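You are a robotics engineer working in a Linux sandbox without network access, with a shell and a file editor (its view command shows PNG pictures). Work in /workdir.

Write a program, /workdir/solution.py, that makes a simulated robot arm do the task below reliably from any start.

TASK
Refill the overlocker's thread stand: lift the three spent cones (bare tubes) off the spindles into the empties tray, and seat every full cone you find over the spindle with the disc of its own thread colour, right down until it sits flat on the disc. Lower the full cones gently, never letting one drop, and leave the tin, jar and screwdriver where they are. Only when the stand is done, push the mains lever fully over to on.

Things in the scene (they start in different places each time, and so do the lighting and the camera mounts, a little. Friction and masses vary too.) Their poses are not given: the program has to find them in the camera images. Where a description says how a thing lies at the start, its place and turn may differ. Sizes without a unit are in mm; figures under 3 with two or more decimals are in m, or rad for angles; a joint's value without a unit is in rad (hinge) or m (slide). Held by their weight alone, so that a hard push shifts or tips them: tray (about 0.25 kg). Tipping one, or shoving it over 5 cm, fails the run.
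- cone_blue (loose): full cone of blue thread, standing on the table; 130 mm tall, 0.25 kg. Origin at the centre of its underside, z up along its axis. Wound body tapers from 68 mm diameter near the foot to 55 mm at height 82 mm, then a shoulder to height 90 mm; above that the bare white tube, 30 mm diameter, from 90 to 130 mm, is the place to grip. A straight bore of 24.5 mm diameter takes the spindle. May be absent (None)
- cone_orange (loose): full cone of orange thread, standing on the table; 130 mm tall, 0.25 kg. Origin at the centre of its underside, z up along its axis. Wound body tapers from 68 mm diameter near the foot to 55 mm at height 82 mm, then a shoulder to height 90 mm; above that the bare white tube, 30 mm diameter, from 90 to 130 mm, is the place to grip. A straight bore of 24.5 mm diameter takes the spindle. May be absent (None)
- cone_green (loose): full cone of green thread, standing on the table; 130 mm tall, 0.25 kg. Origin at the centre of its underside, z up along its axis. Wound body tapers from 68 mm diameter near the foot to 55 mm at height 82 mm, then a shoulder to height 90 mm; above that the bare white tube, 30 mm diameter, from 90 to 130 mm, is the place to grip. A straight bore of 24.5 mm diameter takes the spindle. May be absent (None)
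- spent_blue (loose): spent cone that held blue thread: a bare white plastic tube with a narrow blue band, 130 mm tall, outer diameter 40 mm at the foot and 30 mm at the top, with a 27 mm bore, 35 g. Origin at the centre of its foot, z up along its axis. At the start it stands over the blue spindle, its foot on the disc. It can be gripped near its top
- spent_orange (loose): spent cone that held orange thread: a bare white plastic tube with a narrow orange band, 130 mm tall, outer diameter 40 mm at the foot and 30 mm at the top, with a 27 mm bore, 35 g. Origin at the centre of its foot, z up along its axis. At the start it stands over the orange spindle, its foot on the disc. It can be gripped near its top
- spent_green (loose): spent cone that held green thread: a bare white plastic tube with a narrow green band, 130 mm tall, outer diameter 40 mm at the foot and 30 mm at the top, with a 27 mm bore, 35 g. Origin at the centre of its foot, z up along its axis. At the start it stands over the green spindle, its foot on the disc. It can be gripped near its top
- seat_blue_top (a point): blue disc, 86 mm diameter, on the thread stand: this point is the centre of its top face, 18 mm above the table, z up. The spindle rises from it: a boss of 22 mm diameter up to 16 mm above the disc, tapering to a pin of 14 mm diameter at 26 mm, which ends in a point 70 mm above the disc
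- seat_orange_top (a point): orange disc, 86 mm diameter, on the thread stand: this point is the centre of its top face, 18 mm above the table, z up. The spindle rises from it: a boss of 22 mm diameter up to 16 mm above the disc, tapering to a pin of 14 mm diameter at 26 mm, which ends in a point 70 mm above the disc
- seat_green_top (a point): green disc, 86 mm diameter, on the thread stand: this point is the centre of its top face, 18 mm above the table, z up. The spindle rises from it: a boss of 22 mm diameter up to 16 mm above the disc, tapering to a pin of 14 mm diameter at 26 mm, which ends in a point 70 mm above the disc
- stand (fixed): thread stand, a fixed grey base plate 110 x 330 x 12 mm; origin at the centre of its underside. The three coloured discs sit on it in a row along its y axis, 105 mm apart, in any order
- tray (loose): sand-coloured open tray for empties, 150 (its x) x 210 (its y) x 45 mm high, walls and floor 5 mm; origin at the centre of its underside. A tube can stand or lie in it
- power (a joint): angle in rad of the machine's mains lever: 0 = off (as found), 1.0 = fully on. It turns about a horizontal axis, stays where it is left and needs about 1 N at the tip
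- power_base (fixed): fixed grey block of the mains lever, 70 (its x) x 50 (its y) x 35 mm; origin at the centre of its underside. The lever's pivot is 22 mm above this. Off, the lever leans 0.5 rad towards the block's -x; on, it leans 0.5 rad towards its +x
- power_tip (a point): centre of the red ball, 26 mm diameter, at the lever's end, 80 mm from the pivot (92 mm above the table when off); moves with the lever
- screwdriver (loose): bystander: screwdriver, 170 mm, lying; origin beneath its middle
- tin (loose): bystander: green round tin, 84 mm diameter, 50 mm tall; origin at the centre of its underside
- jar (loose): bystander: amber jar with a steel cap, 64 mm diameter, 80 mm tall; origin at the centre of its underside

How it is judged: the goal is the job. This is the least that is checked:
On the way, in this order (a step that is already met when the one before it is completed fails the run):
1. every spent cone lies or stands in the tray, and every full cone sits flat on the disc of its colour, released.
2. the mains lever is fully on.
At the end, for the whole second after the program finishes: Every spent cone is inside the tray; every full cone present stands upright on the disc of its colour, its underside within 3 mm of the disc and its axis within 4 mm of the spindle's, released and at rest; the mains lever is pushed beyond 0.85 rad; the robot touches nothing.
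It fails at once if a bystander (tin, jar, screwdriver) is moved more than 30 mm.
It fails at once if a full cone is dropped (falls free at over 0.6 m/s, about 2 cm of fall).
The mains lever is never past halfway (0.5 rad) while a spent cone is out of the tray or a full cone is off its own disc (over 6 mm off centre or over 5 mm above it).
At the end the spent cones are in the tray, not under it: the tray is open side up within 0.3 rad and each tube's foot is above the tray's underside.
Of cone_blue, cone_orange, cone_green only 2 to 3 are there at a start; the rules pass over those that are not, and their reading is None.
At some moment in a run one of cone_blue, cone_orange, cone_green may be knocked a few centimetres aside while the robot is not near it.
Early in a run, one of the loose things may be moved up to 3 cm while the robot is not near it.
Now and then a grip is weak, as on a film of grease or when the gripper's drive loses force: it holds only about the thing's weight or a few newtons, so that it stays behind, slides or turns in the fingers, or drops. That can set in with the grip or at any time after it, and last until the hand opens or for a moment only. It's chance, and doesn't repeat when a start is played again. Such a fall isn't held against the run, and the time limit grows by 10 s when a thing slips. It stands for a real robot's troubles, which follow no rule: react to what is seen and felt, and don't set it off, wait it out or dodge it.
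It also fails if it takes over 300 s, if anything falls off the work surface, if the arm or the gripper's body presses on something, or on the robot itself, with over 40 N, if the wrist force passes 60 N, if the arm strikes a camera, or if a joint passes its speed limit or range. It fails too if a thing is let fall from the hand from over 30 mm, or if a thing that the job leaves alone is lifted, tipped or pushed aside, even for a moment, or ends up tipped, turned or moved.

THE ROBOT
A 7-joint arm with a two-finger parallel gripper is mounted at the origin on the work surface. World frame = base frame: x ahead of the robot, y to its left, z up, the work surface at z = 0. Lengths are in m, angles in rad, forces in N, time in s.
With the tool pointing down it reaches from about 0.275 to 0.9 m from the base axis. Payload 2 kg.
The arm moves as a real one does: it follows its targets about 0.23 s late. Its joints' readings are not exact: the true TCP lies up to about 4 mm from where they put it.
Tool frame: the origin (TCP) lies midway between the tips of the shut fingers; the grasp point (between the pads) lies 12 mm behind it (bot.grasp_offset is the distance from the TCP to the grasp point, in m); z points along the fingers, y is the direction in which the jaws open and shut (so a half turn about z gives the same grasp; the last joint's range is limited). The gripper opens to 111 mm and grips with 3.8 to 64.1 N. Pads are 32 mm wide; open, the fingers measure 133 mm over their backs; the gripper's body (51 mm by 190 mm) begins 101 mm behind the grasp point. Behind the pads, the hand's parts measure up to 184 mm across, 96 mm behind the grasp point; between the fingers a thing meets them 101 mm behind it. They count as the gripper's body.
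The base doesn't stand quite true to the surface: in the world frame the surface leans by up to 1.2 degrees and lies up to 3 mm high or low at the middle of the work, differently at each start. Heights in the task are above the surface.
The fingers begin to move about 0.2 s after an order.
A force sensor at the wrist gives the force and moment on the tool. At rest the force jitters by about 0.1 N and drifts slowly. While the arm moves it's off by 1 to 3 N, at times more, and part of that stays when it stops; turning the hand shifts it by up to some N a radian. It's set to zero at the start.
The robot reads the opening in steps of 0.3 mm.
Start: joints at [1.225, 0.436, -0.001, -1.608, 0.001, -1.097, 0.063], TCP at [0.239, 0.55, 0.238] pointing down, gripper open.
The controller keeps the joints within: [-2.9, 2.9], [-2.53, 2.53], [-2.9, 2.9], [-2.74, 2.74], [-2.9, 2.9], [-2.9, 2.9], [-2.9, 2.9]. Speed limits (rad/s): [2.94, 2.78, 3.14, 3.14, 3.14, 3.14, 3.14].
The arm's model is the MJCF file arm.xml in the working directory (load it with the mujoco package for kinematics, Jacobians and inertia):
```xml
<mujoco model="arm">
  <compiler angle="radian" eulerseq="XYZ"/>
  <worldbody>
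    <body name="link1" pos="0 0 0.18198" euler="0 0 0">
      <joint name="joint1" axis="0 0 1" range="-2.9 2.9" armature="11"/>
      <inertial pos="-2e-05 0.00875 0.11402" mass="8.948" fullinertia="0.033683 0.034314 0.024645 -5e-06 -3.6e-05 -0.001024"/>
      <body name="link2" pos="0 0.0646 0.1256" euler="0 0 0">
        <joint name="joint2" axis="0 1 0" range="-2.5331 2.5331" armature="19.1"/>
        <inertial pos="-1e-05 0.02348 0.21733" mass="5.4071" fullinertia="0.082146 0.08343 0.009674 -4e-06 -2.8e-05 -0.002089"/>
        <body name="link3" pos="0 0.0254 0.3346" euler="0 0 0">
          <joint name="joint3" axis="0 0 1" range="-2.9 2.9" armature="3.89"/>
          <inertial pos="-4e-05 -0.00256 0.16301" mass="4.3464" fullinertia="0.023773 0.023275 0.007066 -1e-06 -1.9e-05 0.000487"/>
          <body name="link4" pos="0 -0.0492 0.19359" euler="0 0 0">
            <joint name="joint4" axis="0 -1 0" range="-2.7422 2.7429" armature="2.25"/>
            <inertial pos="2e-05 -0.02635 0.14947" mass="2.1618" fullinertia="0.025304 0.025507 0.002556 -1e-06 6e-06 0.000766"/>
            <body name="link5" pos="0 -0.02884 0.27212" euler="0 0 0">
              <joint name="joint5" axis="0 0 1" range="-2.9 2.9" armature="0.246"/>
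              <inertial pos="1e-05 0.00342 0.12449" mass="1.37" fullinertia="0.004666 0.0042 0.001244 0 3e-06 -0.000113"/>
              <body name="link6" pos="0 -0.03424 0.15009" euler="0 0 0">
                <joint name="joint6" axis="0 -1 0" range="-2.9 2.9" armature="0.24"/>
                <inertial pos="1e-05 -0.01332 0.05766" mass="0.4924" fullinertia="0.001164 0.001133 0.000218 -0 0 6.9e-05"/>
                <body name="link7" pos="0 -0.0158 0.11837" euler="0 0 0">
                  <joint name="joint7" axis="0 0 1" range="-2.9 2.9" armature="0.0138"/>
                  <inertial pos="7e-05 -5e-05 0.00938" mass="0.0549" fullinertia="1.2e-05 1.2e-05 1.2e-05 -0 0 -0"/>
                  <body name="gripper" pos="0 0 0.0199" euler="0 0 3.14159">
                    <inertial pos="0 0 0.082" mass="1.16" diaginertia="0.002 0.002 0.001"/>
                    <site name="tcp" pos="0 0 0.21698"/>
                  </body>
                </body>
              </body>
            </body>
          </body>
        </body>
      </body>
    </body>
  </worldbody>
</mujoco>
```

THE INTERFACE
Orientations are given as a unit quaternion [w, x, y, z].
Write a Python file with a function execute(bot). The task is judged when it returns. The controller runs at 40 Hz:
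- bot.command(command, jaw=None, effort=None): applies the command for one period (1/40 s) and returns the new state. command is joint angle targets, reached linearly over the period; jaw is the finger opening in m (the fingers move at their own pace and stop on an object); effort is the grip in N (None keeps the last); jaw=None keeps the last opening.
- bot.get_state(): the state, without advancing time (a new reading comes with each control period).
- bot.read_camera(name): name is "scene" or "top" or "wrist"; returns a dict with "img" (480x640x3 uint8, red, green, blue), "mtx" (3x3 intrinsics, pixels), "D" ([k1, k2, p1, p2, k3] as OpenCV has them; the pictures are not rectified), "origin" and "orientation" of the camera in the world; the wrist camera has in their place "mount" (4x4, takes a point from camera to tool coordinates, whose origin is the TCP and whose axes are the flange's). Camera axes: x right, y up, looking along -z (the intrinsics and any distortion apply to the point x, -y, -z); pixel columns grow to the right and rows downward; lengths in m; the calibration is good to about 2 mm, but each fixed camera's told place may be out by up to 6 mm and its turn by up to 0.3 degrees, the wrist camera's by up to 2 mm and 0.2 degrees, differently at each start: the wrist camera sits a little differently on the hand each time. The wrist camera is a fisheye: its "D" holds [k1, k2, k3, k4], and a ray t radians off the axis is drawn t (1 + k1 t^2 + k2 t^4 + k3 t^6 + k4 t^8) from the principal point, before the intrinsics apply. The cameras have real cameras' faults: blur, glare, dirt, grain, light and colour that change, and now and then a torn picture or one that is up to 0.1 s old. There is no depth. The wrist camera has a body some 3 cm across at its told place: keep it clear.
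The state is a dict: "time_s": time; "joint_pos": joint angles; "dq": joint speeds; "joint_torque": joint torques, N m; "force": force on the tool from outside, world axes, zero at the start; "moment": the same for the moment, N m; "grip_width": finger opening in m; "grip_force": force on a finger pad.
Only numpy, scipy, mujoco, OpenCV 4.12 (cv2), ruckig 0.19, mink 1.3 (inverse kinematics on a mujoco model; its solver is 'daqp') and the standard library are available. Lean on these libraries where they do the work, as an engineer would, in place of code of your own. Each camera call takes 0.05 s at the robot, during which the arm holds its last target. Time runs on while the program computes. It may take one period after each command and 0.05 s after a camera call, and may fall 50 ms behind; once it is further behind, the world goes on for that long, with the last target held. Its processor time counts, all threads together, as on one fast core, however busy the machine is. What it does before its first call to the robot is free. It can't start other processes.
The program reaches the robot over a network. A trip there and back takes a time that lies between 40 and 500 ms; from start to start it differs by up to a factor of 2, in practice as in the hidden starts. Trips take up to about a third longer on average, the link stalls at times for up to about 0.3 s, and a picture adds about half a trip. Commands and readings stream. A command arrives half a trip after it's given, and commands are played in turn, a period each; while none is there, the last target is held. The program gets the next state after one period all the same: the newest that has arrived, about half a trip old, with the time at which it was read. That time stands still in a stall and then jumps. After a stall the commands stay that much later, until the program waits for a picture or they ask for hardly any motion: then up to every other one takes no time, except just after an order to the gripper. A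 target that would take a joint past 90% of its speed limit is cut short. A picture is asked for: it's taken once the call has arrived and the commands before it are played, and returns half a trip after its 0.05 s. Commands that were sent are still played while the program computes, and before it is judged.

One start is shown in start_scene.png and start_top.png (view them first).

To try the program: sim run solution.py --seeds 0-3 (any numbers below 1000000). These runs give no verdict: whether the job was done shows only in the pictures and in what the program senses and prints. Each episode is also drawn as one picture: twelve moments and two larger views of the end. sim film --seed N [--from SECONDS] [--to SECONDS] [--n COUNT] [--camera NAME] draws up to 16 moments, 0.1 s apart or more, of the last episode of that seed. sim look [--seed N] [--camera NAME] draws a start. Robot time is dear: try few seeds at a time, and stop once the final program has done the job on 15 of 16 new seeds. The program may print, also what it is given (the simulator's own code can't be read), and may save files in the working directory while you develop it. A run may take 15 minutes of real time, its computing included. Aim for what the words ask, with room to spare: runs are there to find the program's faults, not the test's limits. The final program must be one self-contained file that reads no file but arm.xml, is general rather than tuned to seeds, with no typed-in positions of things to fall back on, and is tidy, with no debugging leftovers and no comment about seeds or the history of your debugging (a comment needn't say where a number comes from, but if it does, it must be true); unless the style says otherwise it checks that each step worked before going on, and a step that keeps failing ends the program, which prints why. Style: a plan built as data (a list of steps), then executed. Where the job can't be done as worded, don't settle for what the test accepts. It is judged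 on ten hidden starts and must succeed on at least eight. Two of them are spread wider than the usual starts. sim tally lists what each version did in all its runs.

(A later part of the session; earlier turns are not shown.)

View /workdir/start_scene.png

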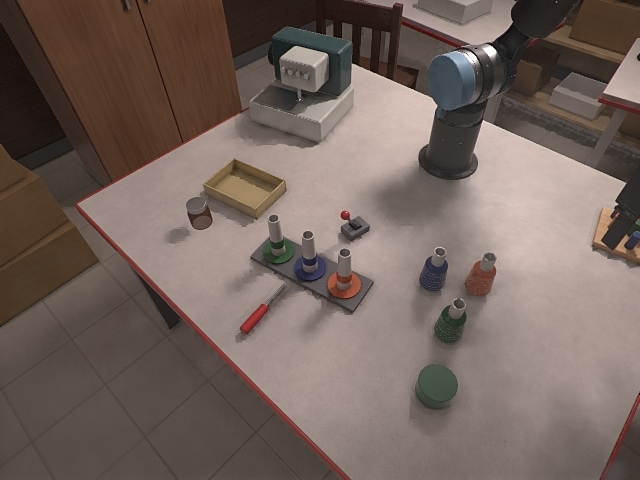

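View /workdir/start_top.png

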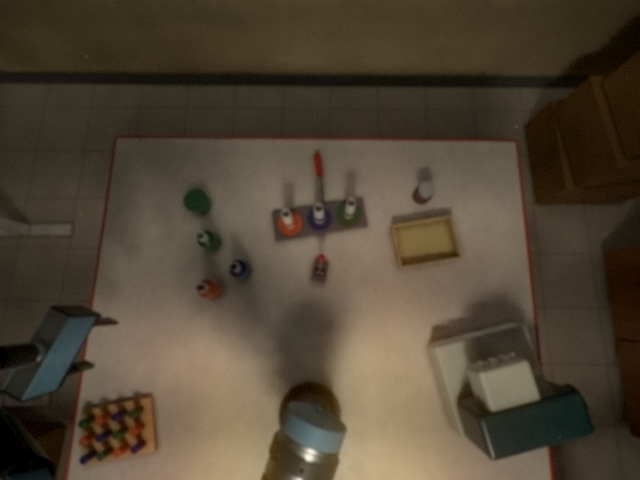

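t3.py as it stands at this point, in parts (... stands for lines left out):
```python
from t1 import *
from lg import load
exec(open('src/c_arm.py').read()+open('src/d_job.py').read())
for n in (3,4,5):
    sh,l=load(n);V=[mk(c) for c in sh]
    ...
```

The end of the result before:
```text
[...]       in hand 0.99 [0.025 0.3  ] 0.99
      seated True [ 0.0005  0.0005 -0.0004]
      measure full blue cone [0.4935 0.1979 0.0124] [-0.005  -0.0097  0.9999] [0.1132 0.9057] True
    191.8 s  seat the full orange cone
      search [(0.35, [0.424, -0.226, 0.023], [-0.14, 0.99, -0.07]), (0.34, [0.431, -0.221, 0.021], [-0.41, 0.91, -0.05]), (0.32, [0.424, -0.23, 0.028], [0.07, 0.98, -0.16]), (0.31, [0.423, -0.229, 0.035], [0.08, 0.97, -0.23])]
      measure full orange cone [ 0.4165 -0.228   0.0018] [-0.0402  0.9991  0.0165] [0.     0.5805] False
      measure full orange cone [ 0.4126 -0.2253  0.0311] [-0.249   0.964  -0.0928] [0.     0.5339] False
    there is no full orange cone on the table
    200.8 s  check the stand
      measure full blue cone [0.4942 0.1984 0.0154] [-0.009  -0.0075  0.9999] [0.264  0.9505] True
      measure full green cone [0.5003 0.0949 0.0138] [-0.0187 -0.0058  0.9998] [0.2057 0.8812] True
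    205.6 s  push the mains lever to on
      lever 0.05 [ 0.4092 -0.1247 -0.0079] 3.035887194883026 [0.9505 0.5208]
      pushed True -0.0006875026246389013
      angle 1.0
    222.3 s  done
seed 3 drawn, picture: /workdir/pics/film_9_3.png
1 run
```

```bash
cd /workdir; cat > t3.py <<'E'
from t1 import *
from lg import load
exec(open('src/c_arm.py').read()+open('src/d_job.py').read())
sh,l=load(78475)
print([(i,round(c['state']['time_s'])) for i,c in enumerate(sh)])
V=[mk(c) for c in sh[:24]]
def P(p,a): a=unit(np.array(a)); y=unit(np.cross(a,-UP)); return pose(p,np.c_[np.cross(y,a),y,a])
T=P([.6188,-.0007,.0281],[.636,-.7227,-.27])
def crop(v,items,T,k=7):
    u=np.int32(v.project(apply(T,.065*UP))*k); return draw(v,items,k)[u[1]-300:u[1]+300,u[0]-300:u[0]+300]
s=tube_shape('blue',True)
a=[crop(V[i],[(s,T)],T) for i in (14,15,16)]
T2=P([.5832,-.4788,-.0026],[-.07,1,-.045])
b=[crop(V[i],[(s,T2)],T2) for i in (18,19,20)]
cv2.imwrite('m.png',np.vstack([np.hstack(a),np.hstack(b)]))
E
python t3.py; python lg.py 78475 122 130 6
```

View /workdir/m.png

```text
[(0, 0), (1, 0), (2, 3), (3, 6), (4, 10), (5, 12), (6, 15), (7, 23), (8, 29), (9, 33), (10, 41), (11, 48), (12, 52), (13, 64), (14, 66), (15, 68), (16, 70), (17, 89), (18, 101), (19, 105), (20, 107), (21, 111), (22, 113), (23, 116), (24, 118), (25, 121), (26, 123), (27, 126), (28, 131), (29, 133), (30, 136), (31, 141), (32, 150), (33, 153), (34, 155), (35, 158), (36, 162), (37, 167), (38, 169), (39, 172), (40, 174), (41, 178), (42, 182), (43, 192), (44, 195), (45, 197), (46, 199), (47, 201), (48, 204), (49, 206), (50, 208), (51, 210), (52, 222)]
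122.00 [347. 402. 180.] [334.  411.3 183.9] w 69.9 g 0.0 [ 0.8 -0.2 -0.5] [-0.3 -0.5 -0. ]
122.15 [347. 402. 180.] [343.8 404.  180.9] w 69.9 g 0.0 [ 1.1 -0.3 -0.4] [-0.3 -0.5  0. ]
122.30 [347. 402. 180.] [345.9 402.8 180.4] w 69.9 g 0.0 [ 0.3 -0.3 -0.6] [-0.  -0.1 -0.1]
122.45 [347. 402. 180.] [346.2 402.7 180.4] w 69.9 g 0.0 [ 0.3  0.2 -0.3] [-0.   0.1  0.1]
122.59 [347. 402. 180.] [346.6 402.4 180.2] w 69.9 g 0.0 [ 0.2 -0.1 -0.4] [-0.  0.  0.]
123.07 [346.9 401.9 178.5] [347.1 401.9 180. ] w 69.9 g 0.0 [-0.1 -0.1 -0.4] [ 0.  -0.1  0.1]
123.22 [346.6 401.4 165.4] [347. 402. 180.] w 69.9 g 0.0 [-0.1 -0.  -0.3] [ 0.   0.1 -0. ]
123.36 [346.1 400.6 145.9] [347.1 402.1 179. ] w 69.9 g 0.0 [ 0.   0.  -0.2] [-0.1  0.1  0. ]
123.52 [345.8 400.2 135.4] [347.1 402.  170.5] w 69.9 g 0.0 [-0.  -0.1  0.6] [ 0. -0. -0.]
123.67 [345.8 400.1 134.6] [346.3 400.8 153.9] w 69.9 g 0.0 [-0.6 -0.  -0.5] [-0.1  0.   0. ]
123.82 [345.8 400.1 129.4] [345.5 399.6 140.1] w 69.9 g 0.0 [-0.4 -0.  -1.1] [-0.   0.1  0. ]
123.97 [345.8 400.1 120.5] [345.8 400.  135.9] w 69.9 g 0.0 [-0.1 -0.4 -0.3] [-0.1  0.1 -0.1]
124.12 [345.8 400.1 111.5] [346.3 400.7 132.7] w 69.9 g 0.0 [0.4 0.  0.1] [-0. -0.  0.]
124.27 [345.8 400.1 102.5] [346.  400.4 124.7] w 69.9 g 0.0 [ 0.7 -0.1 -0. ] [0.1 0.  0. ]
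124.42 [345.8 400.1  95.3] [345.8 400.1 115.4] w 69.9 g 0.0 [ 0.2 -0.3 -0.3] [-0.  -0.1 -0.1]
124.57 [345.8 400.1  94.7] [345.8 400.1 106.6] w 69.9 g 0.0 [ 0.4 -0.  -0.5] [0.1 0.1 0. ]
124.72 [345.8 400.1  94.7] [345.7 399.9  98.9] w 69.9 g 0.0 [ 0.6 -0.5 -0.6] [ 0.  0. -0.]
124.87 [345.8 400.1  94.7] [345.7 399.9  95.7] w 69.9 g 0.0 [ 0.3  0.5 -0.4] [0.1 0.  0. ]
125.01 [345.8 400.1  94.7] [345.9 400.2  95.4] w 69.9 g 0.0 [ 0.1  0.4 -0.1] [ 0.  -0.1  0. ]
125.17 [345.8 400.1  94.7] [346.  400.3  95.2] w 69.9 g 0.0 [0.1 0.3 0.1] [0.  0.2 0.1]
125.32 [345.8 400.1  94.7] [345.9 400.2  94.9] w 58.2 g 0.0 [ 0.1  0.1 -0.4] [ 0.  0. -0.]
125.46 [345.8 400.1  94.7] [345.8 400.2  94.7] w 29.5 g 17.0 [ 1.   0.5 -1. ] [-0.5 -1.2 -0. ]
125.61 [345.8 400.1  94.7] [345.8 400.3  94.7] w 29.5 g 17.0 [ 0.2  1.1 -1.9] [ 2.6 -0.2 -0.1]
126.04 [345.8 400.2  96.4] [345.8 400.2  94.7] w 29.8 g 10.7 [ 0.  -0.1 -0.2] [-0.2 -0.1 -0. ]
126.19 [345.9 400.2 107. ] [345.8 400.2  94.7] w 29.8 g 10.7 [ 0.1 -0.3 -0.3] [-0.2 -0.1 -0.1]
126.34 [345.9 400.2 127.2] [345.4 399.8  94.9] w 29.8 g 10.7 [ 0.5  0.5 -1.6] [ 1.5 -0.4  0.1]
126.49 [345.9 400.2 149.6] [344.8 398.9 101.9] w 29.8 g 10.7 [-0.2  0.3 -2.3] [ 0.6  0.1 -0. ]
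126.64 [345.9 400.2 172.1] [345.4 399.7 119.5] w 29.3 g 10.7 [ 0.1 -0.6 -1.5] [-1.1  0.1  0. ]
126.79 [345.7 400.2 126.7] [346.3 400.8 141.5] w 2.6 g 0.0 [ 0.4  0.  -0.3] [ 0.  -0.  -0.1]
126.93 [345.7 400.2 126.7] [346.6 401.3 161.9] w 0.6 g 0.0 [-0.2 -0.9  1.3] [-0.4  0.4  0.1]
127.09 [345.7 400.2 126.7] [348.1 403.4 150.5] w 0.6 g 0.0 [-0.2  0.4  0.3] [ 0.4 -0.2  0. ]
127.24 [345.7 400.2 126.7] [344.4 398.4 128.6] w 0.6 g 0.0 [ 0.3 -0.6 -1.3] [-0.1  0.2  0. ]
127.39 [345.7 400.2 126.7] [345.3 399.7 126.2] w 0.6 g 0.0 [ 0.   0.  -0.4] [ 0.1 -0.  -0.1]
127.54 [345.7 400.2 126.7] [345.8 400.3 126.9] w 0.6 g 0.0 [ 0.4 -0.1 -0.7] [ 0.1  0.  -0. ]
127.69 [345.7 400.2 126.7] [345.8 400.3 127. ] w 0.6 g 0.0 [ 0.5  0.1 -0.5] [0.  0.1 0. ]
127.83 [345.7 400.2 126.7] [345.8 400.3 126.9] w 6.8 g 0.0 [ 0.5  0.  -0.7] [0.1 0.1 0.2]
127.99 [345.7 400.2 126.7] [345.7 400.3 126.9] w 43.2 g 0.0 [ 0.6  0.1 -0.6] [-0.  -0.1  0.1]
128.14 [345.7 400.2 127. ] [345.7 400.3 126.9] w 47.7 g 0.0 [ 0.6 -0.1 -0.7] [-0.   0.1  0.1]
128.29 [345.7 400.2 135.6] [345.7 400.3 126.9] w 48.0 g 0.0 [ 0.5  0.  -0.5] [ 0.1 -0.1 -0. ]
128.43 [345.7 400.2 157.3] [345.7 400.2 126.9] w 48.0 g 0.0 [ 0.6 -0.  -0.6] [ 0.  -0.1 -0.1]
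128.59 [345.7 400.2 177.9] [344.7 398.9 131.1] w 48.0 g 0.0 [-0.3 -0.  -1.5] [-0.1  0.2  0. ]
128.74 [345.7 400.2 184.9] [345.4 399.9 148.1] w 48.0 g 0.0 [ 0.2  0.4 -0.7] [-0. -0.  0.]
128.89 [345.7 400.1 185.3] [346.3 401.  169.2] w 40.3 g 0.0 [ 0.6  0.6 -0.1] [ 0.  -0.   0.1]
129.04 [345.7 400.1 192. ] [346.3 401.  181.1] w 40.0 g 0.0 [ 0.4  0.2 -0.4] [0.1 0.  0. ]
129.19 [345.7 400.1 199.4] [345.6 400.1 183.6] w 9.4 g 0.0 [ 0.7  0.  -0.6] [ 0.1  0.  -0.1]
129.34 [345.7 400.1 200. ] [345.3 399.7 188. ] w 0.6 g 0.0 [ 0.3  0.  -0.9] [-0.  -0.1 -0.1]
129.49 [342.4 397.3 200. ] [345.7 400.4 195.8] w 0.6 g 0.0 [-0.1 -0.1  0. ] [ 0.1  0.1 -0. ]
129.63 [327.5 384.8 199.9] [345.8 400.3 199.2] w 0.6 g 0.0 [ 0.  -0.  -0.2] [-0.  -0.1 -0.1]
129.79 [306.1 366.8 199.9] [343.7 398.5 199.6] w 31.8 g 0.0 [ 1.   0.1 -0.4] [ 0.3 -0.4  0. ]
129.94 [290.2 353.5 199.9] [333.  389.1 198.9] w 66.5 g 0.0 [1.2 0.7 0. ] [ 0.4 -0.4 -0. ]
```

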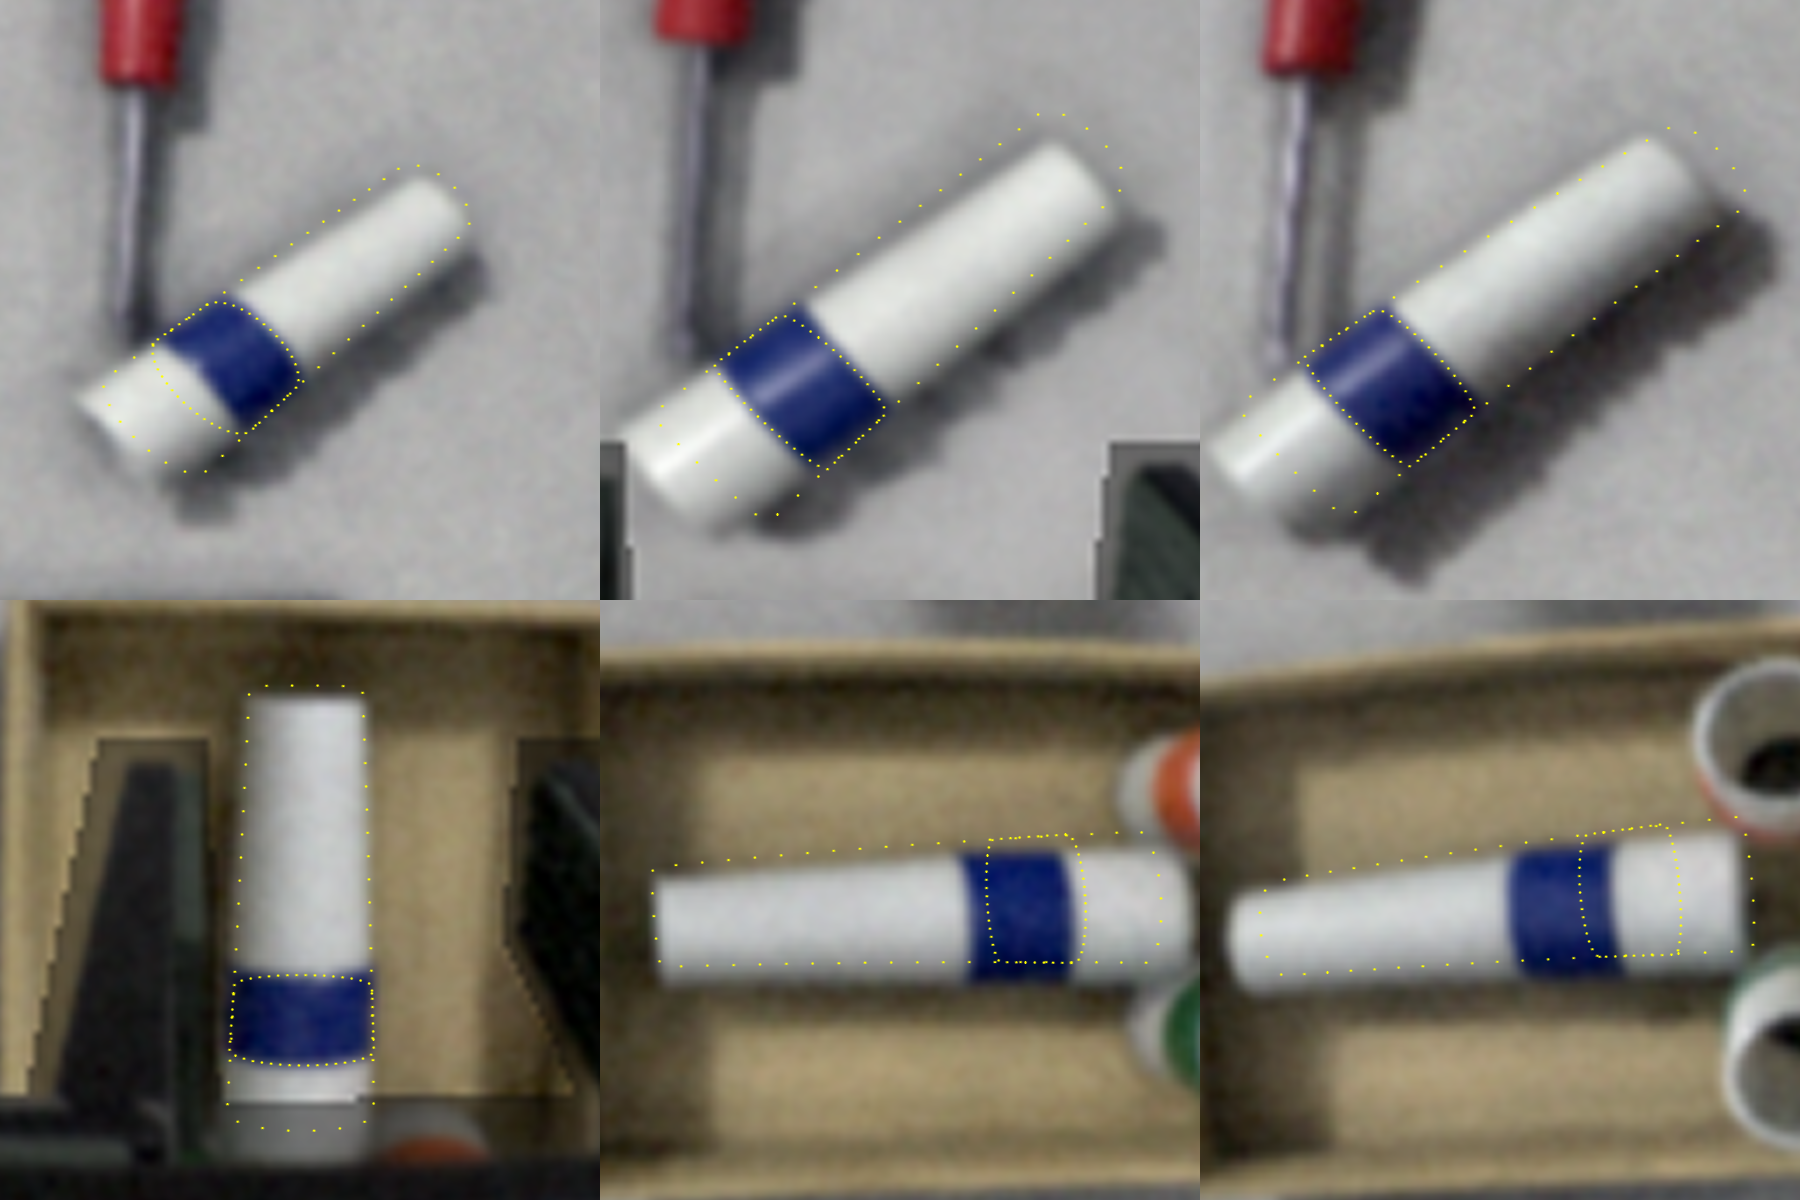

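```bash
cd /workdir; python - <<'E'
from ed import F
f=F('a_head.py')
f.r("rings((0.0195, 0.020), (0.0185, 0.040))","rings((0.0190, 0.030), (0.0180, 0.055))")
f.r('''TIN_SHAPE =''','''SCREWDRIVER_SHAPE = [("red", box(0.040, 0.010, 0.003, 0.022)),
                     ("dark", box(0.042, 0.004, 0.004, 0.012) + [0.085, 0, 0])]
TIN_SHAPE =''').w()
f=F('b_vision.py')
f.r('''def find_lever(''','''def find_screwdriver(views, allowed):
    """Points along the screwdriver, if it is to be seen."""
    guesses = [pose(p * [1, 1, 0], R) for p in peaks(views, "red", 0.012, 0.025, 2, allowed)
               for R in headings(20)]
    score, T = best_match(SCREWDRIVER_SHAPE, guesses, views, steps=3, keep=1)
    return apply(T, np.outer(np.linspace(-0.03, 0.12, 7), [1, 0, 0])) if score > 0.2 else []


def find_lever(''').w()
f=F('c_arm.py')
f.r('''            if abort():
                self.stop()
                return
''','''            if abort():
                self.target = self.forward(self.q)
                if poses[-1][2, 3] < poses[0][2, 3]:
                    self.stop()
                return
''').w()
f=F('d_job.py')
f.r('''    pose: np.ndarray = None     # None: not seen so far
''','''    pose: np.ndarray = None     # None: not seen
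    certain: bool = False       # seen well enough to be sure that it exists
''')
f.r("(*other.pose[:2, 3], 0.07,","(*other.pose[:2, 3], 0.09,")
f.r('''        self.effort = 0.0
        self.retreat = None     # while the hand is among things: the poses that lead out
''','''        self.effort = 0.0       # of the present grip; 0 while the hand is open
        self.lifted = None      # while a cone is off the ground: it, and the tool pose that gripped it
        self.retreat = []       # while the hand is among things: the poses that lead out
''')
f.t=f.t.replace("self.retreat = None","self.retreat = []")
f.span("        taken = []\n",'        print("  bystanders"','''        self.find_loose_things(views)

    def find_loose_things(self, views):
        scene = self.scene
        scene.bystanders = []

        def free(points):
            clear = in_work_area(points) & ~scene.on_stand(points, 0.01) & ~scene.over_tray(points)
            for place, radius, _ in scene.bystanders + [(scene.lever[:3, 3], 0.04, 0)]:
                clear &= apart(points, place) > radius + 0.015
            return clear

        def free_of_cones(points):
            places = [cone.pose[:3, 3] for cone in scene.cones()]
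            return free(points) & (apart(points[:, None], places).min(-1) > 0.06)

        score, tin = find_round(TIN_SHAPE, 0.03, 0.042, views, free)
        if score > 0.3:
            scene.bystanders.append((tin[:3, 3], 0.045, 0.05))
        for colour in COLOURS:
            spent, full = scene.spent[colour], scene.full[colour]
            spent.pose, spent.certain = scene.seat(colour), True
            score, T = find_round(full.shape, 0.045, 0.034, views, free)
            print("  survey", colour, round(score, 2), None if T is None else T[:3, 3])  # DBG
            full.pose, full.certain = T if score > 0.3 else None, score > 0.55
        scene.bystanders += [(place, 0.015, 0.025) for place in find_screwdriver(views, free_of_cones)]
        scene.bystanders += [(jar, 0.04, 0.08) for jar in peaks(views, "amber", 0.04, 0.03, 1, free_of_cones)]
''')
f.r("[b[0].round(3).tolist() for b in scene.bystanders]","[b[0].round(3).tolist() for b in scene.bystanders[:2]+scene.bystanders[-2:]]")
f.r("cone.pose, cone.lost = T, False","cone.pose, cone.lost, cone.certain = T, False, True")
f.span("    def locate(","    # ---- handling",'''    def locate(self, cone):
        """Measure a cone where it was last seen, or else search for it; says whether it was found."""
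        arm, scene, place = self.arm, self.scene, cone.pose[:3, 3]
        arm.order_jaw(OPEN)
        if not cone.lost and not cone.full and scene.on_seat(cone.colour, cone.pose):
            view = self.view_from(place, height=place[2] + LENGTH + 0.04)
            self.measure_stand(view)
            if self.measure(cone, scene.seat(cone.colour), [view], rise=0.001):
                return True
        elif not cone.lost:
            view = self.view_from(place, (-0.08, np.copysign(0.05, arm.target[1, 3] - place[1])))
            shape = cone.lying_shape if is_lying(cone.pose) else cone.shape
            score, T = best_match(shape, [cone.pose], [view], span=0.09, steps=61)
            print("  local", round(score, 2))  # DBG
            if score > 0.3 and self.look_closely(cone, T, [view]):
                return True
        cone.lost, cone.done = True, False
        if self.search(cone, self.view_pair(place, 0.11, 0.25)):
            return True
        if self.search(cone, [arm.look("scene"), arm.look("top")]):
            return True
        if cone.certain:
            raise StepFailed(f"the {cone.name} is not to be seen")
        return False

    def search(self, cone, views):
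        """Look for a cone anywhere on the table, standing or lying; says whether it was found."""
        scene = self.scene
        others = [other.pose[:3, 3] for other in scene.cones(cone) if not is_lying(other.pose)]
        others += [place for place, radius, _ in scene.bystanders if radius > cone.radius]

        def free(points):
            clear = in_work_area(points) & (apart(points[..., None, :], others).min(-1) > 0.035)
            return clear if cone.certain else clear & ~scene.on_stand(points, 0.02) & ~scene.over_tray(points)

        middle = cone.shape[0][1][:, 2].mean()
        standing, lying = [scene.seat(cone.colour)], []
        for spot in peaks(views, cone.colour, 0.03, cone.radius, 6, free):
            floor = np.r_[spot[:2], scene.ground(spot)]
            standing.append(pose(floor))
            for R in headings(20) if cone.certain else []:
                R = R @ turn([0, 1, 0], np.pi / 2 + cone.taper)
                lying.append(pose(floor + cone.radius * UP - middle * R[:, 2] * [1, 1, 0], R))
        found = []
        for shape, guesses, twist in ((cone.shape, standing, 0.05), (cone.lying_shape, lying, 0.2)):
            found += [(score, T) for score, T in matches(shape, guesses, views, steps=7, keep=4, twist=(twist, twist, 1e-3))
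                      if score > 0.3 and free(T[:3, 3]) and likeness(shape[-1:], T, views)[0] > 0.25]
        found.sort(key=lambda item: -item[0])
        print("  search", [(round(s, 2), T[:3, 3].round(3).tolist(), T[:3, 2].round(2).tolist()) for s, T in found])  # DBG
        tried = []
        for _, T in found:
            if len(tried) < 3 and all(np.linalg.norm(T[:3, 2:] - other[:3, 2:]) > 0.3 or apart(T[:3, 3], other[:3, 3]) > 0.02
                                      for other in tried):
                tried.append(T)
                if self.look_closely(cone, T, [] if is_lying(T) else [self.view_from(T[:3, 3], (-0.07, 0.05))]):
                    return True
        return False

''')
f.r("< 0.4 * self.effort","< 0.75 * self.effort")
f.span("    def lift(","    def carry(",'''    def lift(self, cone, height):
        """Lift a gripped cone straight up, watching the grip."""
        arm, start = self.arm, self.arm.target
        if not self.grip_weak():
            self.lifted = cone, start
            arm.rise(height, speed=0.15, acceleration=0.5, abort=self.grip_weak)
            arm.settle(0.01)
        if self.grip_weak():
            raise StepFailed(f"the grip on the {cone.name} gave way")

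''')
f.span("    def set_down(","    def let_go(",'''    def set_down(self, cone, goal, doubt, give=False):
        """Lower a held cone until it rests, which is expected within `doubt` of the tool pose `goal`."""
        arm = self.arm
        if arm.target[2, 3] > goal[2, 3] + doubt and not self.grip_weak():
            arm.move(shifted(goal, doubt * UP), speed=0.10, max_force=6.0, abort=self.grip_weak)
        height, weight = arm.target[2, 3] - goal[2, 3], 2.5 if cone.full else 0.4
        touched = arm.press(-UP, height + 0.015, lambda gone: 0.016 if height - gone > 0.012 else 0.008,
                            weight + 2.5, give, abort=self.grip_lost)
        print("  set down", touched, (arm.target - goal)[:3, 3], arm.width)  # DBG

''')
f.r("        self.effort = 0.0\n        if arm.width <","        self.effort, self.lifted = 0.0, None\n        if arm.width <")
f.span("    def recover(","    # ---- spent cones",'''    def recover(self):
        """After a failed attempt: put back whatever is still held, open the hand and get clear."""
        arm = self.arm
        arm.settle()
        if self.lifted and not self.grip_lost():
            cone, origin = self.lifted
            if apart(origin[:3, 3], arm.target[:3, 3]) > 0.005:
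                arm.rise(TURNING_HEIGHT, speed=0.1, max_force=30.0)
                arm.move(downward(arm.target[:3, 3]))
                arm.travel(at_height(origin, TURNING_HEIGHT))
            self.set_down(cone, origin, doubt=0.13, give=True)
            cone.pose = self.picked_from
        if self.effort:
            self.let_go(max(arm.width + 0.016, NARROW))
        self.leave()
        arm.rise(TRAVEL_HEIGHT, speed=0.15, max_force=30.0)

''')
f.r("self.lifted = cone, start","self.lifted = cone, cone.pose, start").r("cone, origin = self.lifted","cone, place, origin = self.lifted").r("cone.pose = self.picked_from","cone.pose = place")
f.r("it, and the tool pose that gripped it","it, its pose and the tool's at the grasp")
f.span("        if is_lying(cone.pose):\n            self.set_down","        if not self.measure(cone, cone.pose, [arm.look()]",'''        self.set_down(cone, goal, doubt=0.060 if is_lying(cone.pose) else 0.012)
        cone.pose = arm.target @ held
        self.check_grip(cone)
        self.let_go(arm.width + 0.015)
''')
f.r('''        self.set_down(cone, held, place[-1], OPEN, doubt=0.030)
        cone.pose = aligned(pose(cone.pose[:3, 3]))
''','''        self.set_down(cone, place[-1], doubt=0.030)
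        cone.pose = pose((place[-1] @ held)[:3, 3])
        self.check_grip(cone)
        self.let_go(OPEN)
''')
f.t=f.t.replace("        self.free_force = self.arm.force[2]\n","").replace("        self.free_force = arm.force[2]\n","")
f.span("        if cone.pose is None and not self.search","        if is_lying(cone.pose):\n            self.stand_up",'''        others = [other for other in scene.full.values() if other is not cone and other.pose is not None]
        if cone.pose is None:
            cone.pose, cone.lost = pose(self.supply), True
        if not self.locate(cone):
            cone.pose = None
            if len(others) < 2:
                raise StepFailed("fewer than two full cones are to be seen")
            print(f"         there is no {cone.name} on the table")
            return
''')
f.r('''        scene.bystanders += [(place, 0.015''','''        places = [cone.pose[:3, 3] for cone in scene.full.values() if cone.pose is not None]
        if not places:
            raise StepFailed("no full cone is to be seen")
        scene.supply = np.mean(places, axis=0)
        scene.bystanders += [(place, 0.015''').r("pose(self.supply)","pose(scene.supply)")
f.r('''        self.bystanders = []    # (place''','''        self.supply = None      # the middle of where the full cones stood
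        self.bystanders = []    # (place''')
f.r("(BALL_RADIUS + 0.009) * along","(BALL_RADIUS + FINGER) * along")
f.r('''        start = shifted(touch, -0.009 * along)
''','''        starts = [shifted(touch, -gap * along + side * np.cross(UP, along))
                  for gap in (0.008, 0.005, 0.002) for side in (0.0, -0.006, 0.006)]
        spindles = np.array([scene.seat(colour)[:3, 3] for colour in COLOURS])
        start = max(starts, key=lambda T: min(apart(apply(T, box(0.016, FINGER, 0, 0))[:, None], spindles).min(), 0.038))
''')
f.r("finger = opening / 2 + 0.011","finger = opening / 2 + FINGER")
f.r("arm.move(shifted(end, -0.008 * along), speed=0.04)","arm.move(shifted(start, ((end - start)[:3, 3] @ along - 0.008) * along), speed=0.04)")
f.w()
F('a_head.py').r("BALL_RADIUS = 0.013\n","BALL_RADIUS = 0.013\nFINGER = 0.011          # thickness of a finger\n").w()
E
sh mk.sh; sim run dev.py --seeds 7-10 | cut -c1-260
```

```text
seed 7: ran (144.96 s, 2.77 s of it while the program computed)
  peaks (forces smoothed over 0.04 s; joint_speed as a share of its limit): {'wrist_N': 21.75, 'joint_speed': 0.41}
  printed:
    log d/r43714_.pkl
      0.0 s  survey the table
      stand [0.5482 0.1121 0.0009] [-0.0007 -0.0055  1.    ] [0.6178 0.9057 0.7045]
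      survey blue 0.15 [0.276 0.738 0.   ]
      survey orange 0.75 [0.3538 0.3507 0.0059]
      survey green 0.77 [0.3696 0.4661 0.0047]
      bystanders [[0.693, 0.461, 0.005], [0.841, 0.026, 0.003], [0.692, 0.005, 0.003], [0.64, -0.406, 0.04]] tray [ 0.4282 -0.2727 -0.0045] lever [0.3866 0.1511 0.0022]
      5.7 s  measure the tray
      tray [ 0.427  -0.2712 -0.0082] [0.9505]
     11.9 s  move the spent blue cone to the tray
      stand [0.5481 0.1126 0.0022] [-0.0015 -0.0111  0.9999] [0.695  0.8614 0.741 ]
      measure spent blue cone [0.5354 0.0079 0.0184] [-0.0026 -0.0159  0.9999] [0.1809 0.8113 0.8302] True
      grasp 0.031 12.0 [-0.0005 -0.5394  0.9059]
      tray [ 0.4252 -0.2718 -0.0081] [0.8059]
      set down True [-0.     -0.0002  0.0037] 0.030956
      measure spent blue cone [ 0.4678 -0.3259 -0.0016] [-0.0067 -0.0186  0.9998] [0.3163 0.6792 0.566 ] True
     28.3 s  move the spent orange cone to the tray
      stand [0.5482 0.1125 0.0018] [-0.0015 -0.0144  0.9999] [0.7689 0.8456 0.7467]
      measure spent orange cone [0.5483 0.1116 0.0192] [-0.0035 -0.0157  0.9999] [0.1509 0.8113 0.9057] True
      grasp 0.0312 6.7 [-0.109  -0.6083  0.7933]
             attempt 1 failed: the grip on the spent orange cone gave way
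      stand [0.5483 0.1124 0.0017] [-0.0006 -0.0138  0.9999] [0.7985 0.8426 0.7506]
      measure spent orange cone [0.5475 0.1117 0.0191] [-0.0028 -0.0163  0.9999] [0.1698 0.7736 0.9057] True
      grasp 0.0312 12.0 [ 0.0525 -0.7233  1.081 ]
      tray [ 0.4267 -0.2712 -0.008 ] [0.8291]
      set down True [ 0.0001 -0.0001  0.0018] 0.03124
      measure spent orange cone [ 0.4046 -0.3354 -0.0028] [-0.008  -0.0179  0.9998] [0.358  0.7547 0.5849] True
     51.1 s  move the spent green cone to the tray
      stand [0.5484 0.1123 0.0021] [ 0.0009 -0.0148  0.9999] [0.8107 0.862  0.7607]
      measure spent green cone [0.5614 0.2153 0.0209] [-0.0031 -0.0159  0.9999] [0.1698 0.7547 0.9057] True
      grasp 0.0312 12.0 [ 0.0592 -0.1123  1.044 ]
      tray [ 0.4264 -0.2719 -0.008 ] [0.7292]
      set down True [-0.     -0.0002  0.0026] 0.03124
      measure spent green cone [ 0.4267 -0.27   -0.0023] [-0.007  -0.0182  0.9998] [0.327  0.434  0.5849] True
     68.9 s  check the tray
      tray [ 0.427  -0.2712 -0.008 ] [0.901]
      measure spent blue cone [ 0.4693 -0.3262 -0.004 ] [-0.0079 -0.0079  0.9999] [0.1782 0.6474 0.7723] True
      measure spent orange cone [ 0.4038 -0.3347 -0.0034] [ 0.0007 -0.0218  0.9998] [0.2178 0.6827 0.7327] True
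      measure spent green cone [ 0.4267 -0.2691 -0.0021] [-0.0009 -0.021   0.9998] [0.1682 0.5149 0.8317] True
     73.1 s  seat the full orange cone
      local 0.81
      measure full orange cone [ 0.3033  0.3255 -0.0013] [ 0.0037 -0.0107  0.9999] [0.7822 0.7723] True
      grasp 0.0295 17.0 [-0.0353 -0.785   1.7374]
      held [-0.0007 -0.0005  0.1026] [ 0.004   0.0128 -0.9999] [0.7143 0.715 ]
      in hand 0.99 [0.025 0.3  ] 0.99
      seated True [-0.0002 -0.0009 -0.0038]
      measure full orange cone [0.5504 0.1128 0.0192] [-0.0088 -0.0196  0.9998] [0.1887 0.9057] True
     95.6 s  seat the full green cone
      local 0.75
      measure full green cone [0.3707 0.4642 0.0035] [ 0.0091 -0.0127  0.9999] [0.5452 0.901 ] True
      grasp 0.0295 17.0 [-0.273  -1.0499  1.7269]
      held [-0.0015 -0.0008  0.1027] [ 0.0102  0.0127 -0.9999] [0.5018 0.6736]
      in hand 0.99 [0.025 0.3  ] 0.99
      seated True [-0.0002 -0.0006 -0.0016]
      measure full green cone [0.562  0.2162 0.0201] [-0.0021 -0.0168  0.9999] [0.2043 0.9057] True
    116.7 s  seat the full blue cone
      search []
      search []
             there is no full blue cone on the table
    122.2 s  check the stand
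      measure full orange cone [0.5516 0.1138 0.0204] [-0.0185 -0.0255  0.9995] [0.2087 0.8515] True
      measure full green cone [0.5636 0.2164 0.0227] [-0.0121 -0.013   0.9998] [0.2719 0.9505] True
    127.8 s  push the mains lever to on
      lever 0.025 [ 0.386   0.1512 -0.0006] -2.8367747413220505 [0.9505 0.7114]
      pushed True -0.00014911272736110344
      angle 1.0
    143.6 s  done
seed 8: ran (183.87 s, 2.5 s of it while the program computed)
  peaks (forces smoothed over 0.04 s; joint_speed as a share of its limit): {'wrist_N': 20.83, 'joint_speed': 0.4}
  printed:
    log d/r49310_.pkl
      0.0 s  survey the table
      stand [ 0.6374 -0.0152 -0.0031] [0.0001 0.0008 1.    ] [0.7027 0.8948 0.7368]
      survey blue 0.7 [ 0.4425  0.4909 -0.0047]
      survey orange 0.69 [0.5033 0.2289 0.0008]
      survey green 0.61 [ 0.4271  0.1643 -0.0047]
      bystanders [[0.675, 0.434, -0.002], [0.867, -0.075, -0.004], [0.737, -0.0, -0.004], [0.528, -0.75, 0.04]] tray [ 0.4808 -0.4074 -0.0039] lever [ 0.452  -0.1161 -0.0042]
      6.4 s  measure the tray
      tray [ 0.4723 -0.4034 -0.0026] [0.9505]
     12.3 s  move the spent blue cone to the tray
      stand [ 0.6376 -0.0148 -0.0023] [ 0.0011 -0.0011  1.    ] [0.726  0.8421 0.7822]
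      measure spent blue cone [ 0.6507 -0.1187  0.0147] [ 0.0057 -0.0031  1.    ] [0.     0.4151 0.9057] True
      grasp 0.0312 12.0 [-0.1608  0.8295  0.3738]
      tray [ 0.4689 -0.4036 -0.0027] [0.7614]
      set down True [ 0.     -0.0002  0.0018] 0.03124
      measure spent blue cone [ 0.5059 -0.4628  0.0021] [ 0.0049 -0.0048  1.    ] [0.     0.6021 0.9057] True
     29.6 s  move the spent green cone to the tray
      stand [ 0.6376 -0.0149 -0.0022] [ 0.0025 -0.0002  1.    ] [0.8117 0.8321 0.7902]
      measure spent green cone [ 0.6374 -0.0151  0.0148] [ 0.0076 -0.0023  1.    ] [0.0172 0.3962 0.9057] True
      grasp 0.0312 12.0 [0.0487 0.8723 0.5507]
      tray [ 0.4723 -0.4032 -0.0027] [0.84]
      set down True [ 0.0001 -0.0002  0.0024] 0.03124
      measure spent green cone [ 0.4434 -0.4678  0.0024] [ 0.0068 -0.0034  1.    ] [0.0083 0.5094 0.9057] True
     46.7 s  move the spent orange cone to the tray
      stand [ 0.6377 -0.0151 -0.0018] [ 0.0044 -0.0016  1.    ] [0.8452 0.8706 0.7961]
      measure spent orange cone [0.6246 0.0884 0.0155] [ 0.0088 -0.0006  1.    ] [0.     0.4717 0.9057] True
      grasp 0.031 12.0 [0.1476 0.6259 0.8667]
      tray [ 0.4682 -0.4038 -0.0027] [0.6138]
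      set down True [-0.0001 -0.0003  0.0028] 0.030956
      measure spent orange cone [ 0.5006 -0.4005  0.0037] [ 0.005  -0.0044  1.    ] [0.4095 0.5988 0.9057] True
     64.5 s  check the tray
      tray [ 0.4723 -0.4033 -0.0027] [0.8965]
      measure spent blue cone [ 0.5081 -0.4631  0.0033] [-0.0066  0.0005  1.    ] [0.0923 0.5322 0.8501] True
      measure spent orange cone [ 0.4999 -0.3998  0.0058] [ 0.0101 -0.005   0.9999] [0.3958 0.7817 0.8119] True
      measure spent green cone [ 0.4432 -0.4683  0.0031] [0.0135 0.003  0.9999] [0.1439 0.7496 0.9505] True
     69.0 s  seat the full blue cone
      local 0.78
      measure full blue cone [ 0.4431  0.4892 -0.0042] [-0.0015 -0.005   1.    ] [0.5772 0.9505] True
      grasp 0.0295 17.0 [0.4038 0.2091 0.4552]
      held [-0.0005 -0.0002  0.1026] [ 0.0015  0.0054 -1.    ] [0.3249 0.714 ]
             attempt 1 failed: the grip on the full blue cone gave way
      local 0.81
      measure full blue cone [ 0.4429  0.4892 -0.0042] [-0.0008 -0.006   1.    ] [0.6683 0.9505] True
      grasp 0.0295 17.0 [0.189  0.2708 0.3816]
      held [-0.0003 -0.0004  0.1026] [ 0.002  0.007 -1.   ] [0.2982 0.6287]
             attempt 2 failed: the grip on the full blue cone gave way
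      local 0.79
      measure full blue cone [ 0.4432  0.4896 -0.0046] [-0.0031 -0.0097  0.9999] [0.5933 0.9406] True
      grasp 0.0295 17.0 [0.2423 0.3806 0.5816]
      held [ 0.     -0.0005  0.1026] [-0.0014  0.0093 -1.    ] [0.2966 0.6059]
      in hand 0.87 [0.025 0.3  ] 0.87
      seated True [ 0.     -0.0001 -0.0025]
      measure full blue cone [ 0.6511 -0.1193  0.0146] [ 0.0028 -0.0025  1.    ] [0.1887 0.9057] True
    110.9 s  seat the full green cone
      local 0.84
      measure full green cone [ 0.4304  0.2388 -0.0007] [ 0.0003 -0.0093  1.    ] [0.4769 0.9307] True
      grasp 0.0295 17.0 [0.0719 0.5373 0.4929]
      held [ 0.0007 -0.0011  0.1026] [ 0.0012  0.0096 -1.    ] [0.0907 0.7697]
      in hand 0.95 [0.025 0.3  ] 0.95
      seated True [ 0.0004 -0.0002  0.0008]
      measure full green cone [ 0.6378 -0.0164  0.0153] [ 0.0002 -0.001   1.    ] [0.2075 0.9057] True
    133.4 s  seat the full orange cone
      local 0.75
      measure full orange cone [ 0.5022  0.2298 -0.003 ] [ 0.0028 -0.0044  1.    ] [0.6013 0.95  ] True
      grasp 0.0295 17.0 [-0.0664  0.4161  0.7063]
      held [-0.0009 -0.0002  0.1026] [ 0.0074  0.0051 -1.    ] [0.3777 0.5633]
      in hand 0.96 [0.025 0.3  ] 0.96
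      seated True [ 0.0001 -0.0001 -0.0014]
      measure full orange cone [0.6271 0.0895 0.0163] [-0.0059 -0.0054  1.    ] [0.1887 0.9057] True
    153.7 s  check the stand
      measure full blue cone [ 0.6509 -0.119   0.0167] [ 0.0075 -0.0049  1.    ] [0.2772 0.9505] True
      measure full orange cone [0.6273 0.0892 0.0165] [-0.0094  0.0003  1.    ] [0.3069 0.9505] True
      measure full green cone [ 0.6381 -0.0176  0.0167] [-0.0002  0.0101  0.9999] [0.2071 0.9208] True
    158.0 s  push the mains lever to on
      lever 0.1 [ 0.4531 -0.1125 -0.0043] 2.627899789417157 [0.9307 0.3431]
      pushed True 0.003019444564746174
             attempt 1 failed: the lever's ball is not to be seen
             attempt 2 failed: the lever's ball is not to be seen
             attempt 3 failed: the lever's ball is not to be seen
             attempt 4 failed: the lever's ball is not to be seen
    Stopped: could not push the mains lever to on.
seed 9: ran (152.48 s, 2.65 s of it while the program computed)
  peaks (forces smoothed over 0.04 s; joint_speed as a share of its limit): {'wrist_N': 16.43, 'joint_speed': 0.42}
  printed:
    log d/r49309_.pkl
      0.0 s  survey the table
      stand [ 0.6587 -0.1307 -0.0032] [-0.0003  0.0034  1.    ] [0.7197 0.9057 0.6956]
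      survey blue 0.57 [ 0.4905  0.347  -0.005 ]
      survey orange 0.53 [0.628 0.278 0.   ]
      survey green 0.54 [ 0.4842  0.4647 -0.0081]
      bystanders [[0.704, 0.394, 0.0], [0.878, -0.136, -0.002], [0.753, -0.137, -0.002], [0.728, -0.138, -0.002]] tray [ 0.4894 -0.3401  0.0004] lever [ 0.4838 -0.1676 -0.0002]
      6.4 s  measure the tray
      tray [ 0.4848 -0.34   -0.0004] [0.8796]
     11.7 s  move the spent green cone to the tray
      stand [ 0.6587 -0.1306 -0.0026] [0.     0.0045 1.    ] [0.7505 0.7955 0.6874]
      measure spent green cone [ 0.672  -0.2342  0.015 ] [0.0111 0.002  0.9999] [0.     0.5094 0.7925] True
      grasp 0.0312 12.0 [-0.6343 -0.5047  1.0326]
      tray [ 0.4815 -0.3401 -0.0005] [0.6941]
      set down True [-0.0001 -0.0002  0.0016] 0.03124
      measure spent green cone [ 0.5147 -0.4007  0.0036] [0.0113 0.0012 0.9999] [0.1987 0.283  0.7925] True
     26.9 s  move the spent orange cone to the tray
      stand [ 0.6588 -0.1307 -0.0026] [0.0009 0.005  1.    ] [0.8268 0.8012 0.6665]
      measure spent orange cone [ 0.6593 -0.1308  0.0147] [0.0133 0.0059 0.9999] [0.0433 0.6005 0.7736] True
      grasp 0.0312 12.0 [-0.6187 -0.2769  0.8825]
      tray [ 0.485  -0.3397 -0.0005] [0.6734]
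      set down True [0.0001 0.     0.0027] 0.03124
      measure spent orange cone [ 0.4534 -0.4038  0.0052] [0.0072 0.0064 1.    ] [0.4057 0.434  0.7736] True
     42.4 s  move the spent blue cone to the tray
      stand [ 0.6588 -0.1308 -0.0025] [0.0021 0.0042 1.    ] [0.8562 0.8501 0.7014]
      measure spent blue cone [ 0.6468 -0.0266  0.0147] [0.0144 0.0027 0.9999] [0.     0.6302 0.7358] True
      grasp 0.031 12.0 [-0.5239 -0.4379  0.9408]
      tray [ 0.4845 -0.3407 -0.0005] [0.5851]
      set down True [-0.0001 -0.0002  0.0024] 0.030956
      measure spent blue cone [ 0.4819 -0.3409  0.0053] [ 0.0093 -0.0004  1.    ] [0.0961 0.4717 0.7358] True
     58.2 s  check the tray
      tray [ 0.4849 -0.3399 -0.0005] [0.826]
      measure spent blue cone [ 0.4824 -0.3405  0.0057] [0.0134 0.0011 0.9999] [0.1127 0.4643 0.8119] True
      measure spent orange cone [ 0.4537 -0.4036  0.0072] [0.0054 0.0051 1.    ] [0.4181 0.5941 0.9505] True
      measure spent green cone [ 0.5153 -0.4013  0.0036] [0.0143 0.0095 0.9999] [0.1383 0.4851 0.9505] True
     62.4 s  seat the full green cone
      local 0.68
      measure full green cone [ 0.4323  0.5029 -0.006 ] [0.0021 0.0124 0.9999] [0.2884 0.9505] True
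      grasp 0.0295 17.0 [-0.6422 -0.5299  1.1679]
      held [-0.0006  0.0016  0.1026] [ 0.0027 -0.0125 -0.9999] [0.0423 0.3983]
      in hand 0.89 [0.025 0.3  ] 0.89
      seated True [ 0.     -0.0001 -0.0013]
      measure full green cone [ 0.6736 -0.2338  0.0156] [-0.0046  0.0016  1.    ] [0.1887 0.9057] True
     87.4 s  seat the full orange cone
      local 0.87
      measure full orange cone [ 0.6237  0.2754 -0.0072] [0.0071 0.0047 1.    ] [0.6104 0.9505] True
      grasp 0.0295 17.0 [-0.9047 -0.4698  1.0698]
      held [-0.0013  0.0014  0.1026] [ 0.0096 -0.0061 -0.9999] [0.2525 0.3854]
      in hand 0.94 [0.025 0.3  ] 0.94
      seated True [ 0.0001  0.0001 -0.0017]
      measure full orange cone [ 0.6621 -0.1291  0.0157] [-0.0061 -0.0015  1.    ] [0.1887 0.8113] True
    109.1 s  seat the full blue cone
      local 0.86
      measure full blue cone [ 0.4915  0.3426 -0.0069] [0.0048 0.0084 1.    ] [0.5644 0.9505] True
      grasp 0.0295 17.0 [-0.7546 -0.487   0.6612]
      held [-0.002   0.0019  0.1026] [ 0.0072 -0.009  -0.9999] [0.331  0.4015]
      in hand 0.96 [0.025 0.3  ] 0.96
      seated True [-0.     -0.0001 -0.0029]
      measure full blue cone [ 0.649  -0.0249  0.0145] [-0.004 -0.001  1.   ] [0.1852 0.8113] True
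    130.7 s  check the stand
      measure full blue cone [ 0.6492 -0.0255  0.0173] [-0.0064  0.0043  1.    ] [0.3102 0.9505] True
      measure full orange cone [ 0.6599 -0.1315  0.0162] [0.0071 0.018  0.9998] [0.3465 0.9505] True
      measure full green cone [ 0.6741 -0.234   0.0176] [-0.0096  0.0028  0.9999] [0.2869 0.8614] True
    134.9 s  push the mains lever to on
      lever 0.025 [ 0.4835 -0.1716 -0.001 ] -3.09601482878069 [0.9505 0.6773]
      pushed True 8.35477014229921e-05
      angle 1.0
    151.1 s  done
seed 10: ran (163.27 s, 2.42 s of it while the program computed)
  peaks (forces smoothed over 0.04 s; joint_speed as a share of its limit): {'wrist_N': 18.93, 'joint_speed': 0.41}
  printed:
    log d/r4668_.pkl
      0.0 s  survey the table
      stand [ 0.5671 -0.0697 -0.0025] [-0.0003 -0.003   1.    ] [0.7352 0.9057 0.7358]
      survey blue 0.68 [0.3528 0.3125 0.0013]
      survey orange 0.71 [0.4722 0.3054 0.0019]
      survey green 0.59 [0.404 0.394 0.   ]
      bystanders [[0.651, 0.397, -0.004], [0.716, -0.067, -0.005], [0.865, -0.052, -0.005], [0.712, -0.406, 0.04]] tray [ 0.4362 -0.4024 -0.0087] lever [ 0.4171  0.0777 -0.0006]
      6.6 s  measure the tray
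      tray [ 0.4345 -0.396  -0.0045] [0.9505]
     12.5 s  move the spent green cone to the tray
      stand [ 0.5672 -0.0695 -0.0013] [-0.0004 -0.0091  1.    ] [0.772  0.8689 0.7762]
      measure spent green cone [ 0.5515 -0.1734  0.0149] [ 0.0089 -0.0113  0.9999] [0.     0.4906 0.8302] True
      grasp 0.0312 12.0 [-0.1419 -0.1648 -0.0691]
      tray [ 0.4315 -0.3964 -0.0047] [0.76]
      set down True [ 0.     -0.0002  0.0016] 0.03124
      measure spent green cone [ 0.4615 -0.4577  0.0002] [ 0.0153 -0.0064  0.9999] [0.1121 0.566  0.895 ] True
     29.5 s  move the spent blue cone to the tray
      stand [ 0.5672 -0.0696 -0.0014] [ 0.0009 -0.0105  0.9999] [0.8255 0.8511 0.7956]
      measure spent blue cone [ 0.5677 -0.0702  0.0158] [ 0.0091 -0.0116  0.9999] [0.     0.4151 0.9057] True
      grasp 0.0312 12.0 [-0.0176 -0.2818  0.1742]
      tray [ 0.4345 -0.3959 -0.0046] [0.8431]
      set down True [ 0.0001 -0.0002  0.0027] 0.03124
      measure spent blue cone [ 0.3988 -0.4561  0.0014] [ 0.0139 -0.007   0.9999] [0.     0.6792 0.9057] True
     46.7 s  move the spent orange cone to the tray
      stand [ 0.5673 -0.0697 -0.0012] [ 0.0026 -0.0119  0.9999] [0.8579 0.8799 0.8006]
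      measure spent orange cone [0.5848 0.033  0.017 ] [ 0.0083 -0.0102  0.9999] [0.     0.3949 0.9057] True
      grasp 0.0312 12.0 [ 0.1645 -0.3082  0.406 ]
      tray [ 0.4342 -0.3966 -0.0047] [0.7502]
      set down True [ 0.     -0.0002  0.0032] 0.03124
      measure spent orange cone [ 0.4329 -0.395   0.0032] [ 0.0144 -0.0122  0.9998] [0.4151 0.7114 0.6724] True
     64.4 s  check the tray
      tray [ 0.4346 -0.3959 -0.0047] [0.8911]
      measure spent blue cone [ 0.3976 -0.4565  0.0012] [ 0.0215 -0.0039  0.9998] [0.0919 0.6832 0.9007] True
      measure spent orange cone [ 0.4325 -0.3953  0.0007] [ 0.0117 -0.0058  0.9999] [0.3655 0.5594 0.9307] True
      measure spent green cone [ 0.462  -0.4575  0.0009] [ 0.0132 -0.0059  0.9999] [0.1592 0.643  0.859 ] True
     68.8 s  seat the full green cone
      local 0.84
      measure full green cone [0.4051 0.3922 0.001 ] [-0.0022 -0.0116  0.9999] [0.5149 0.9505] True
      grasp 0.0295 17.0 [-0.0337 -0.084   0.2415]
      held [-0.0002 -0.0025  0.1025] [-0.0013  0.0119 -0.9999] [0.0536 0.8358]
      in hand 0.95 [0.001 0.   ] 0.96
      seated True [ 0.0002 -0.0002 -0.0021]
      measure full green cone [ 0.5533 -0.1741  0.0147] [-0.0052 -0.0136  0.9999] [0.206  0.9057] True
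     94.4 s  seat the full blue cone
      local 0.88
      measure full blue cone [0.3497 0.3084 0.0012] [ 0.0042 -0.0064  1.    ] [0.6124 0.9307] True
      grasp 0.0295 17.0 [-0.0392 -0.0018  0.2208]
      held [-0.0013 -0.0014  0.1025] [ 0.0061  0.0039 -1.    ] [0.2619 0.8294]
      in hand 0.98 [0.001 0.   ] 0.98
      seated True [ 0.0002 -0.0001 -0.0026]
      measure full blue cone [ 0.5703 -0.0684  0.016 ] [-0.0046 -0.0196  0.9998] [0.2075 0.9057] True
    118.9 s  seat the full orange cone
      local 0.82
      measure full orange cone [0.5153 0.2944 0.0006] [ 0.0097 -0.0071  0.9999] [0.705  0.9505] True
      grasp 0.0295 17.0 [-0.0279 -0.3152  0.3929]
      held [-0.0022 -0.0014  0.1026] [ 0.015   0.0034 -0.9999] [0.4772 0.8102]
      in hand 0.96 [-0.     0.025] 0.96
      seated True [ 0.0001 -0.0002 -0.0017]
      measure full orange cone [0.5875 0.035  0.0176] [-0.0069 -0.0184  0.9998] [0.2075 0.9057] True
    140.8 s  check the stand
      measure full blue cone [ 0.5706 -0.0663  0.0165] [-0.0079 -0.0302  0.9995] [0.2352 0.9505] True
      measure full orange cone [0.5862 0.0333 0.0192] [-0.005  -0.0033  1.    ] [0.3267 0.9505] True
      measure full green cone [ 0.5544 -0.1735  0.015 ] [-0.0124 -0.0201  0.9997] [0.2923 0.9208] True
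    145.4 s  push the mains lever to on
      lever 0.05 [0.416  0.0773 0.0021] -2.9143318460610725 [0.9109 0.6016]
      pushed True -6.404158146409251e-05
      angle 1.0
    161.8 s  done
seed 7 drawn, picture: /workdir/pics/film_13_7.png
seed 8 drawn, picture: /workdir/pics/film_13_8.png
seed 9 drawn, picture: /workdir/pics/film_13_9.png
seed 10 drawn, picture: /workdir/pics/film_13_10.png
4 run
```

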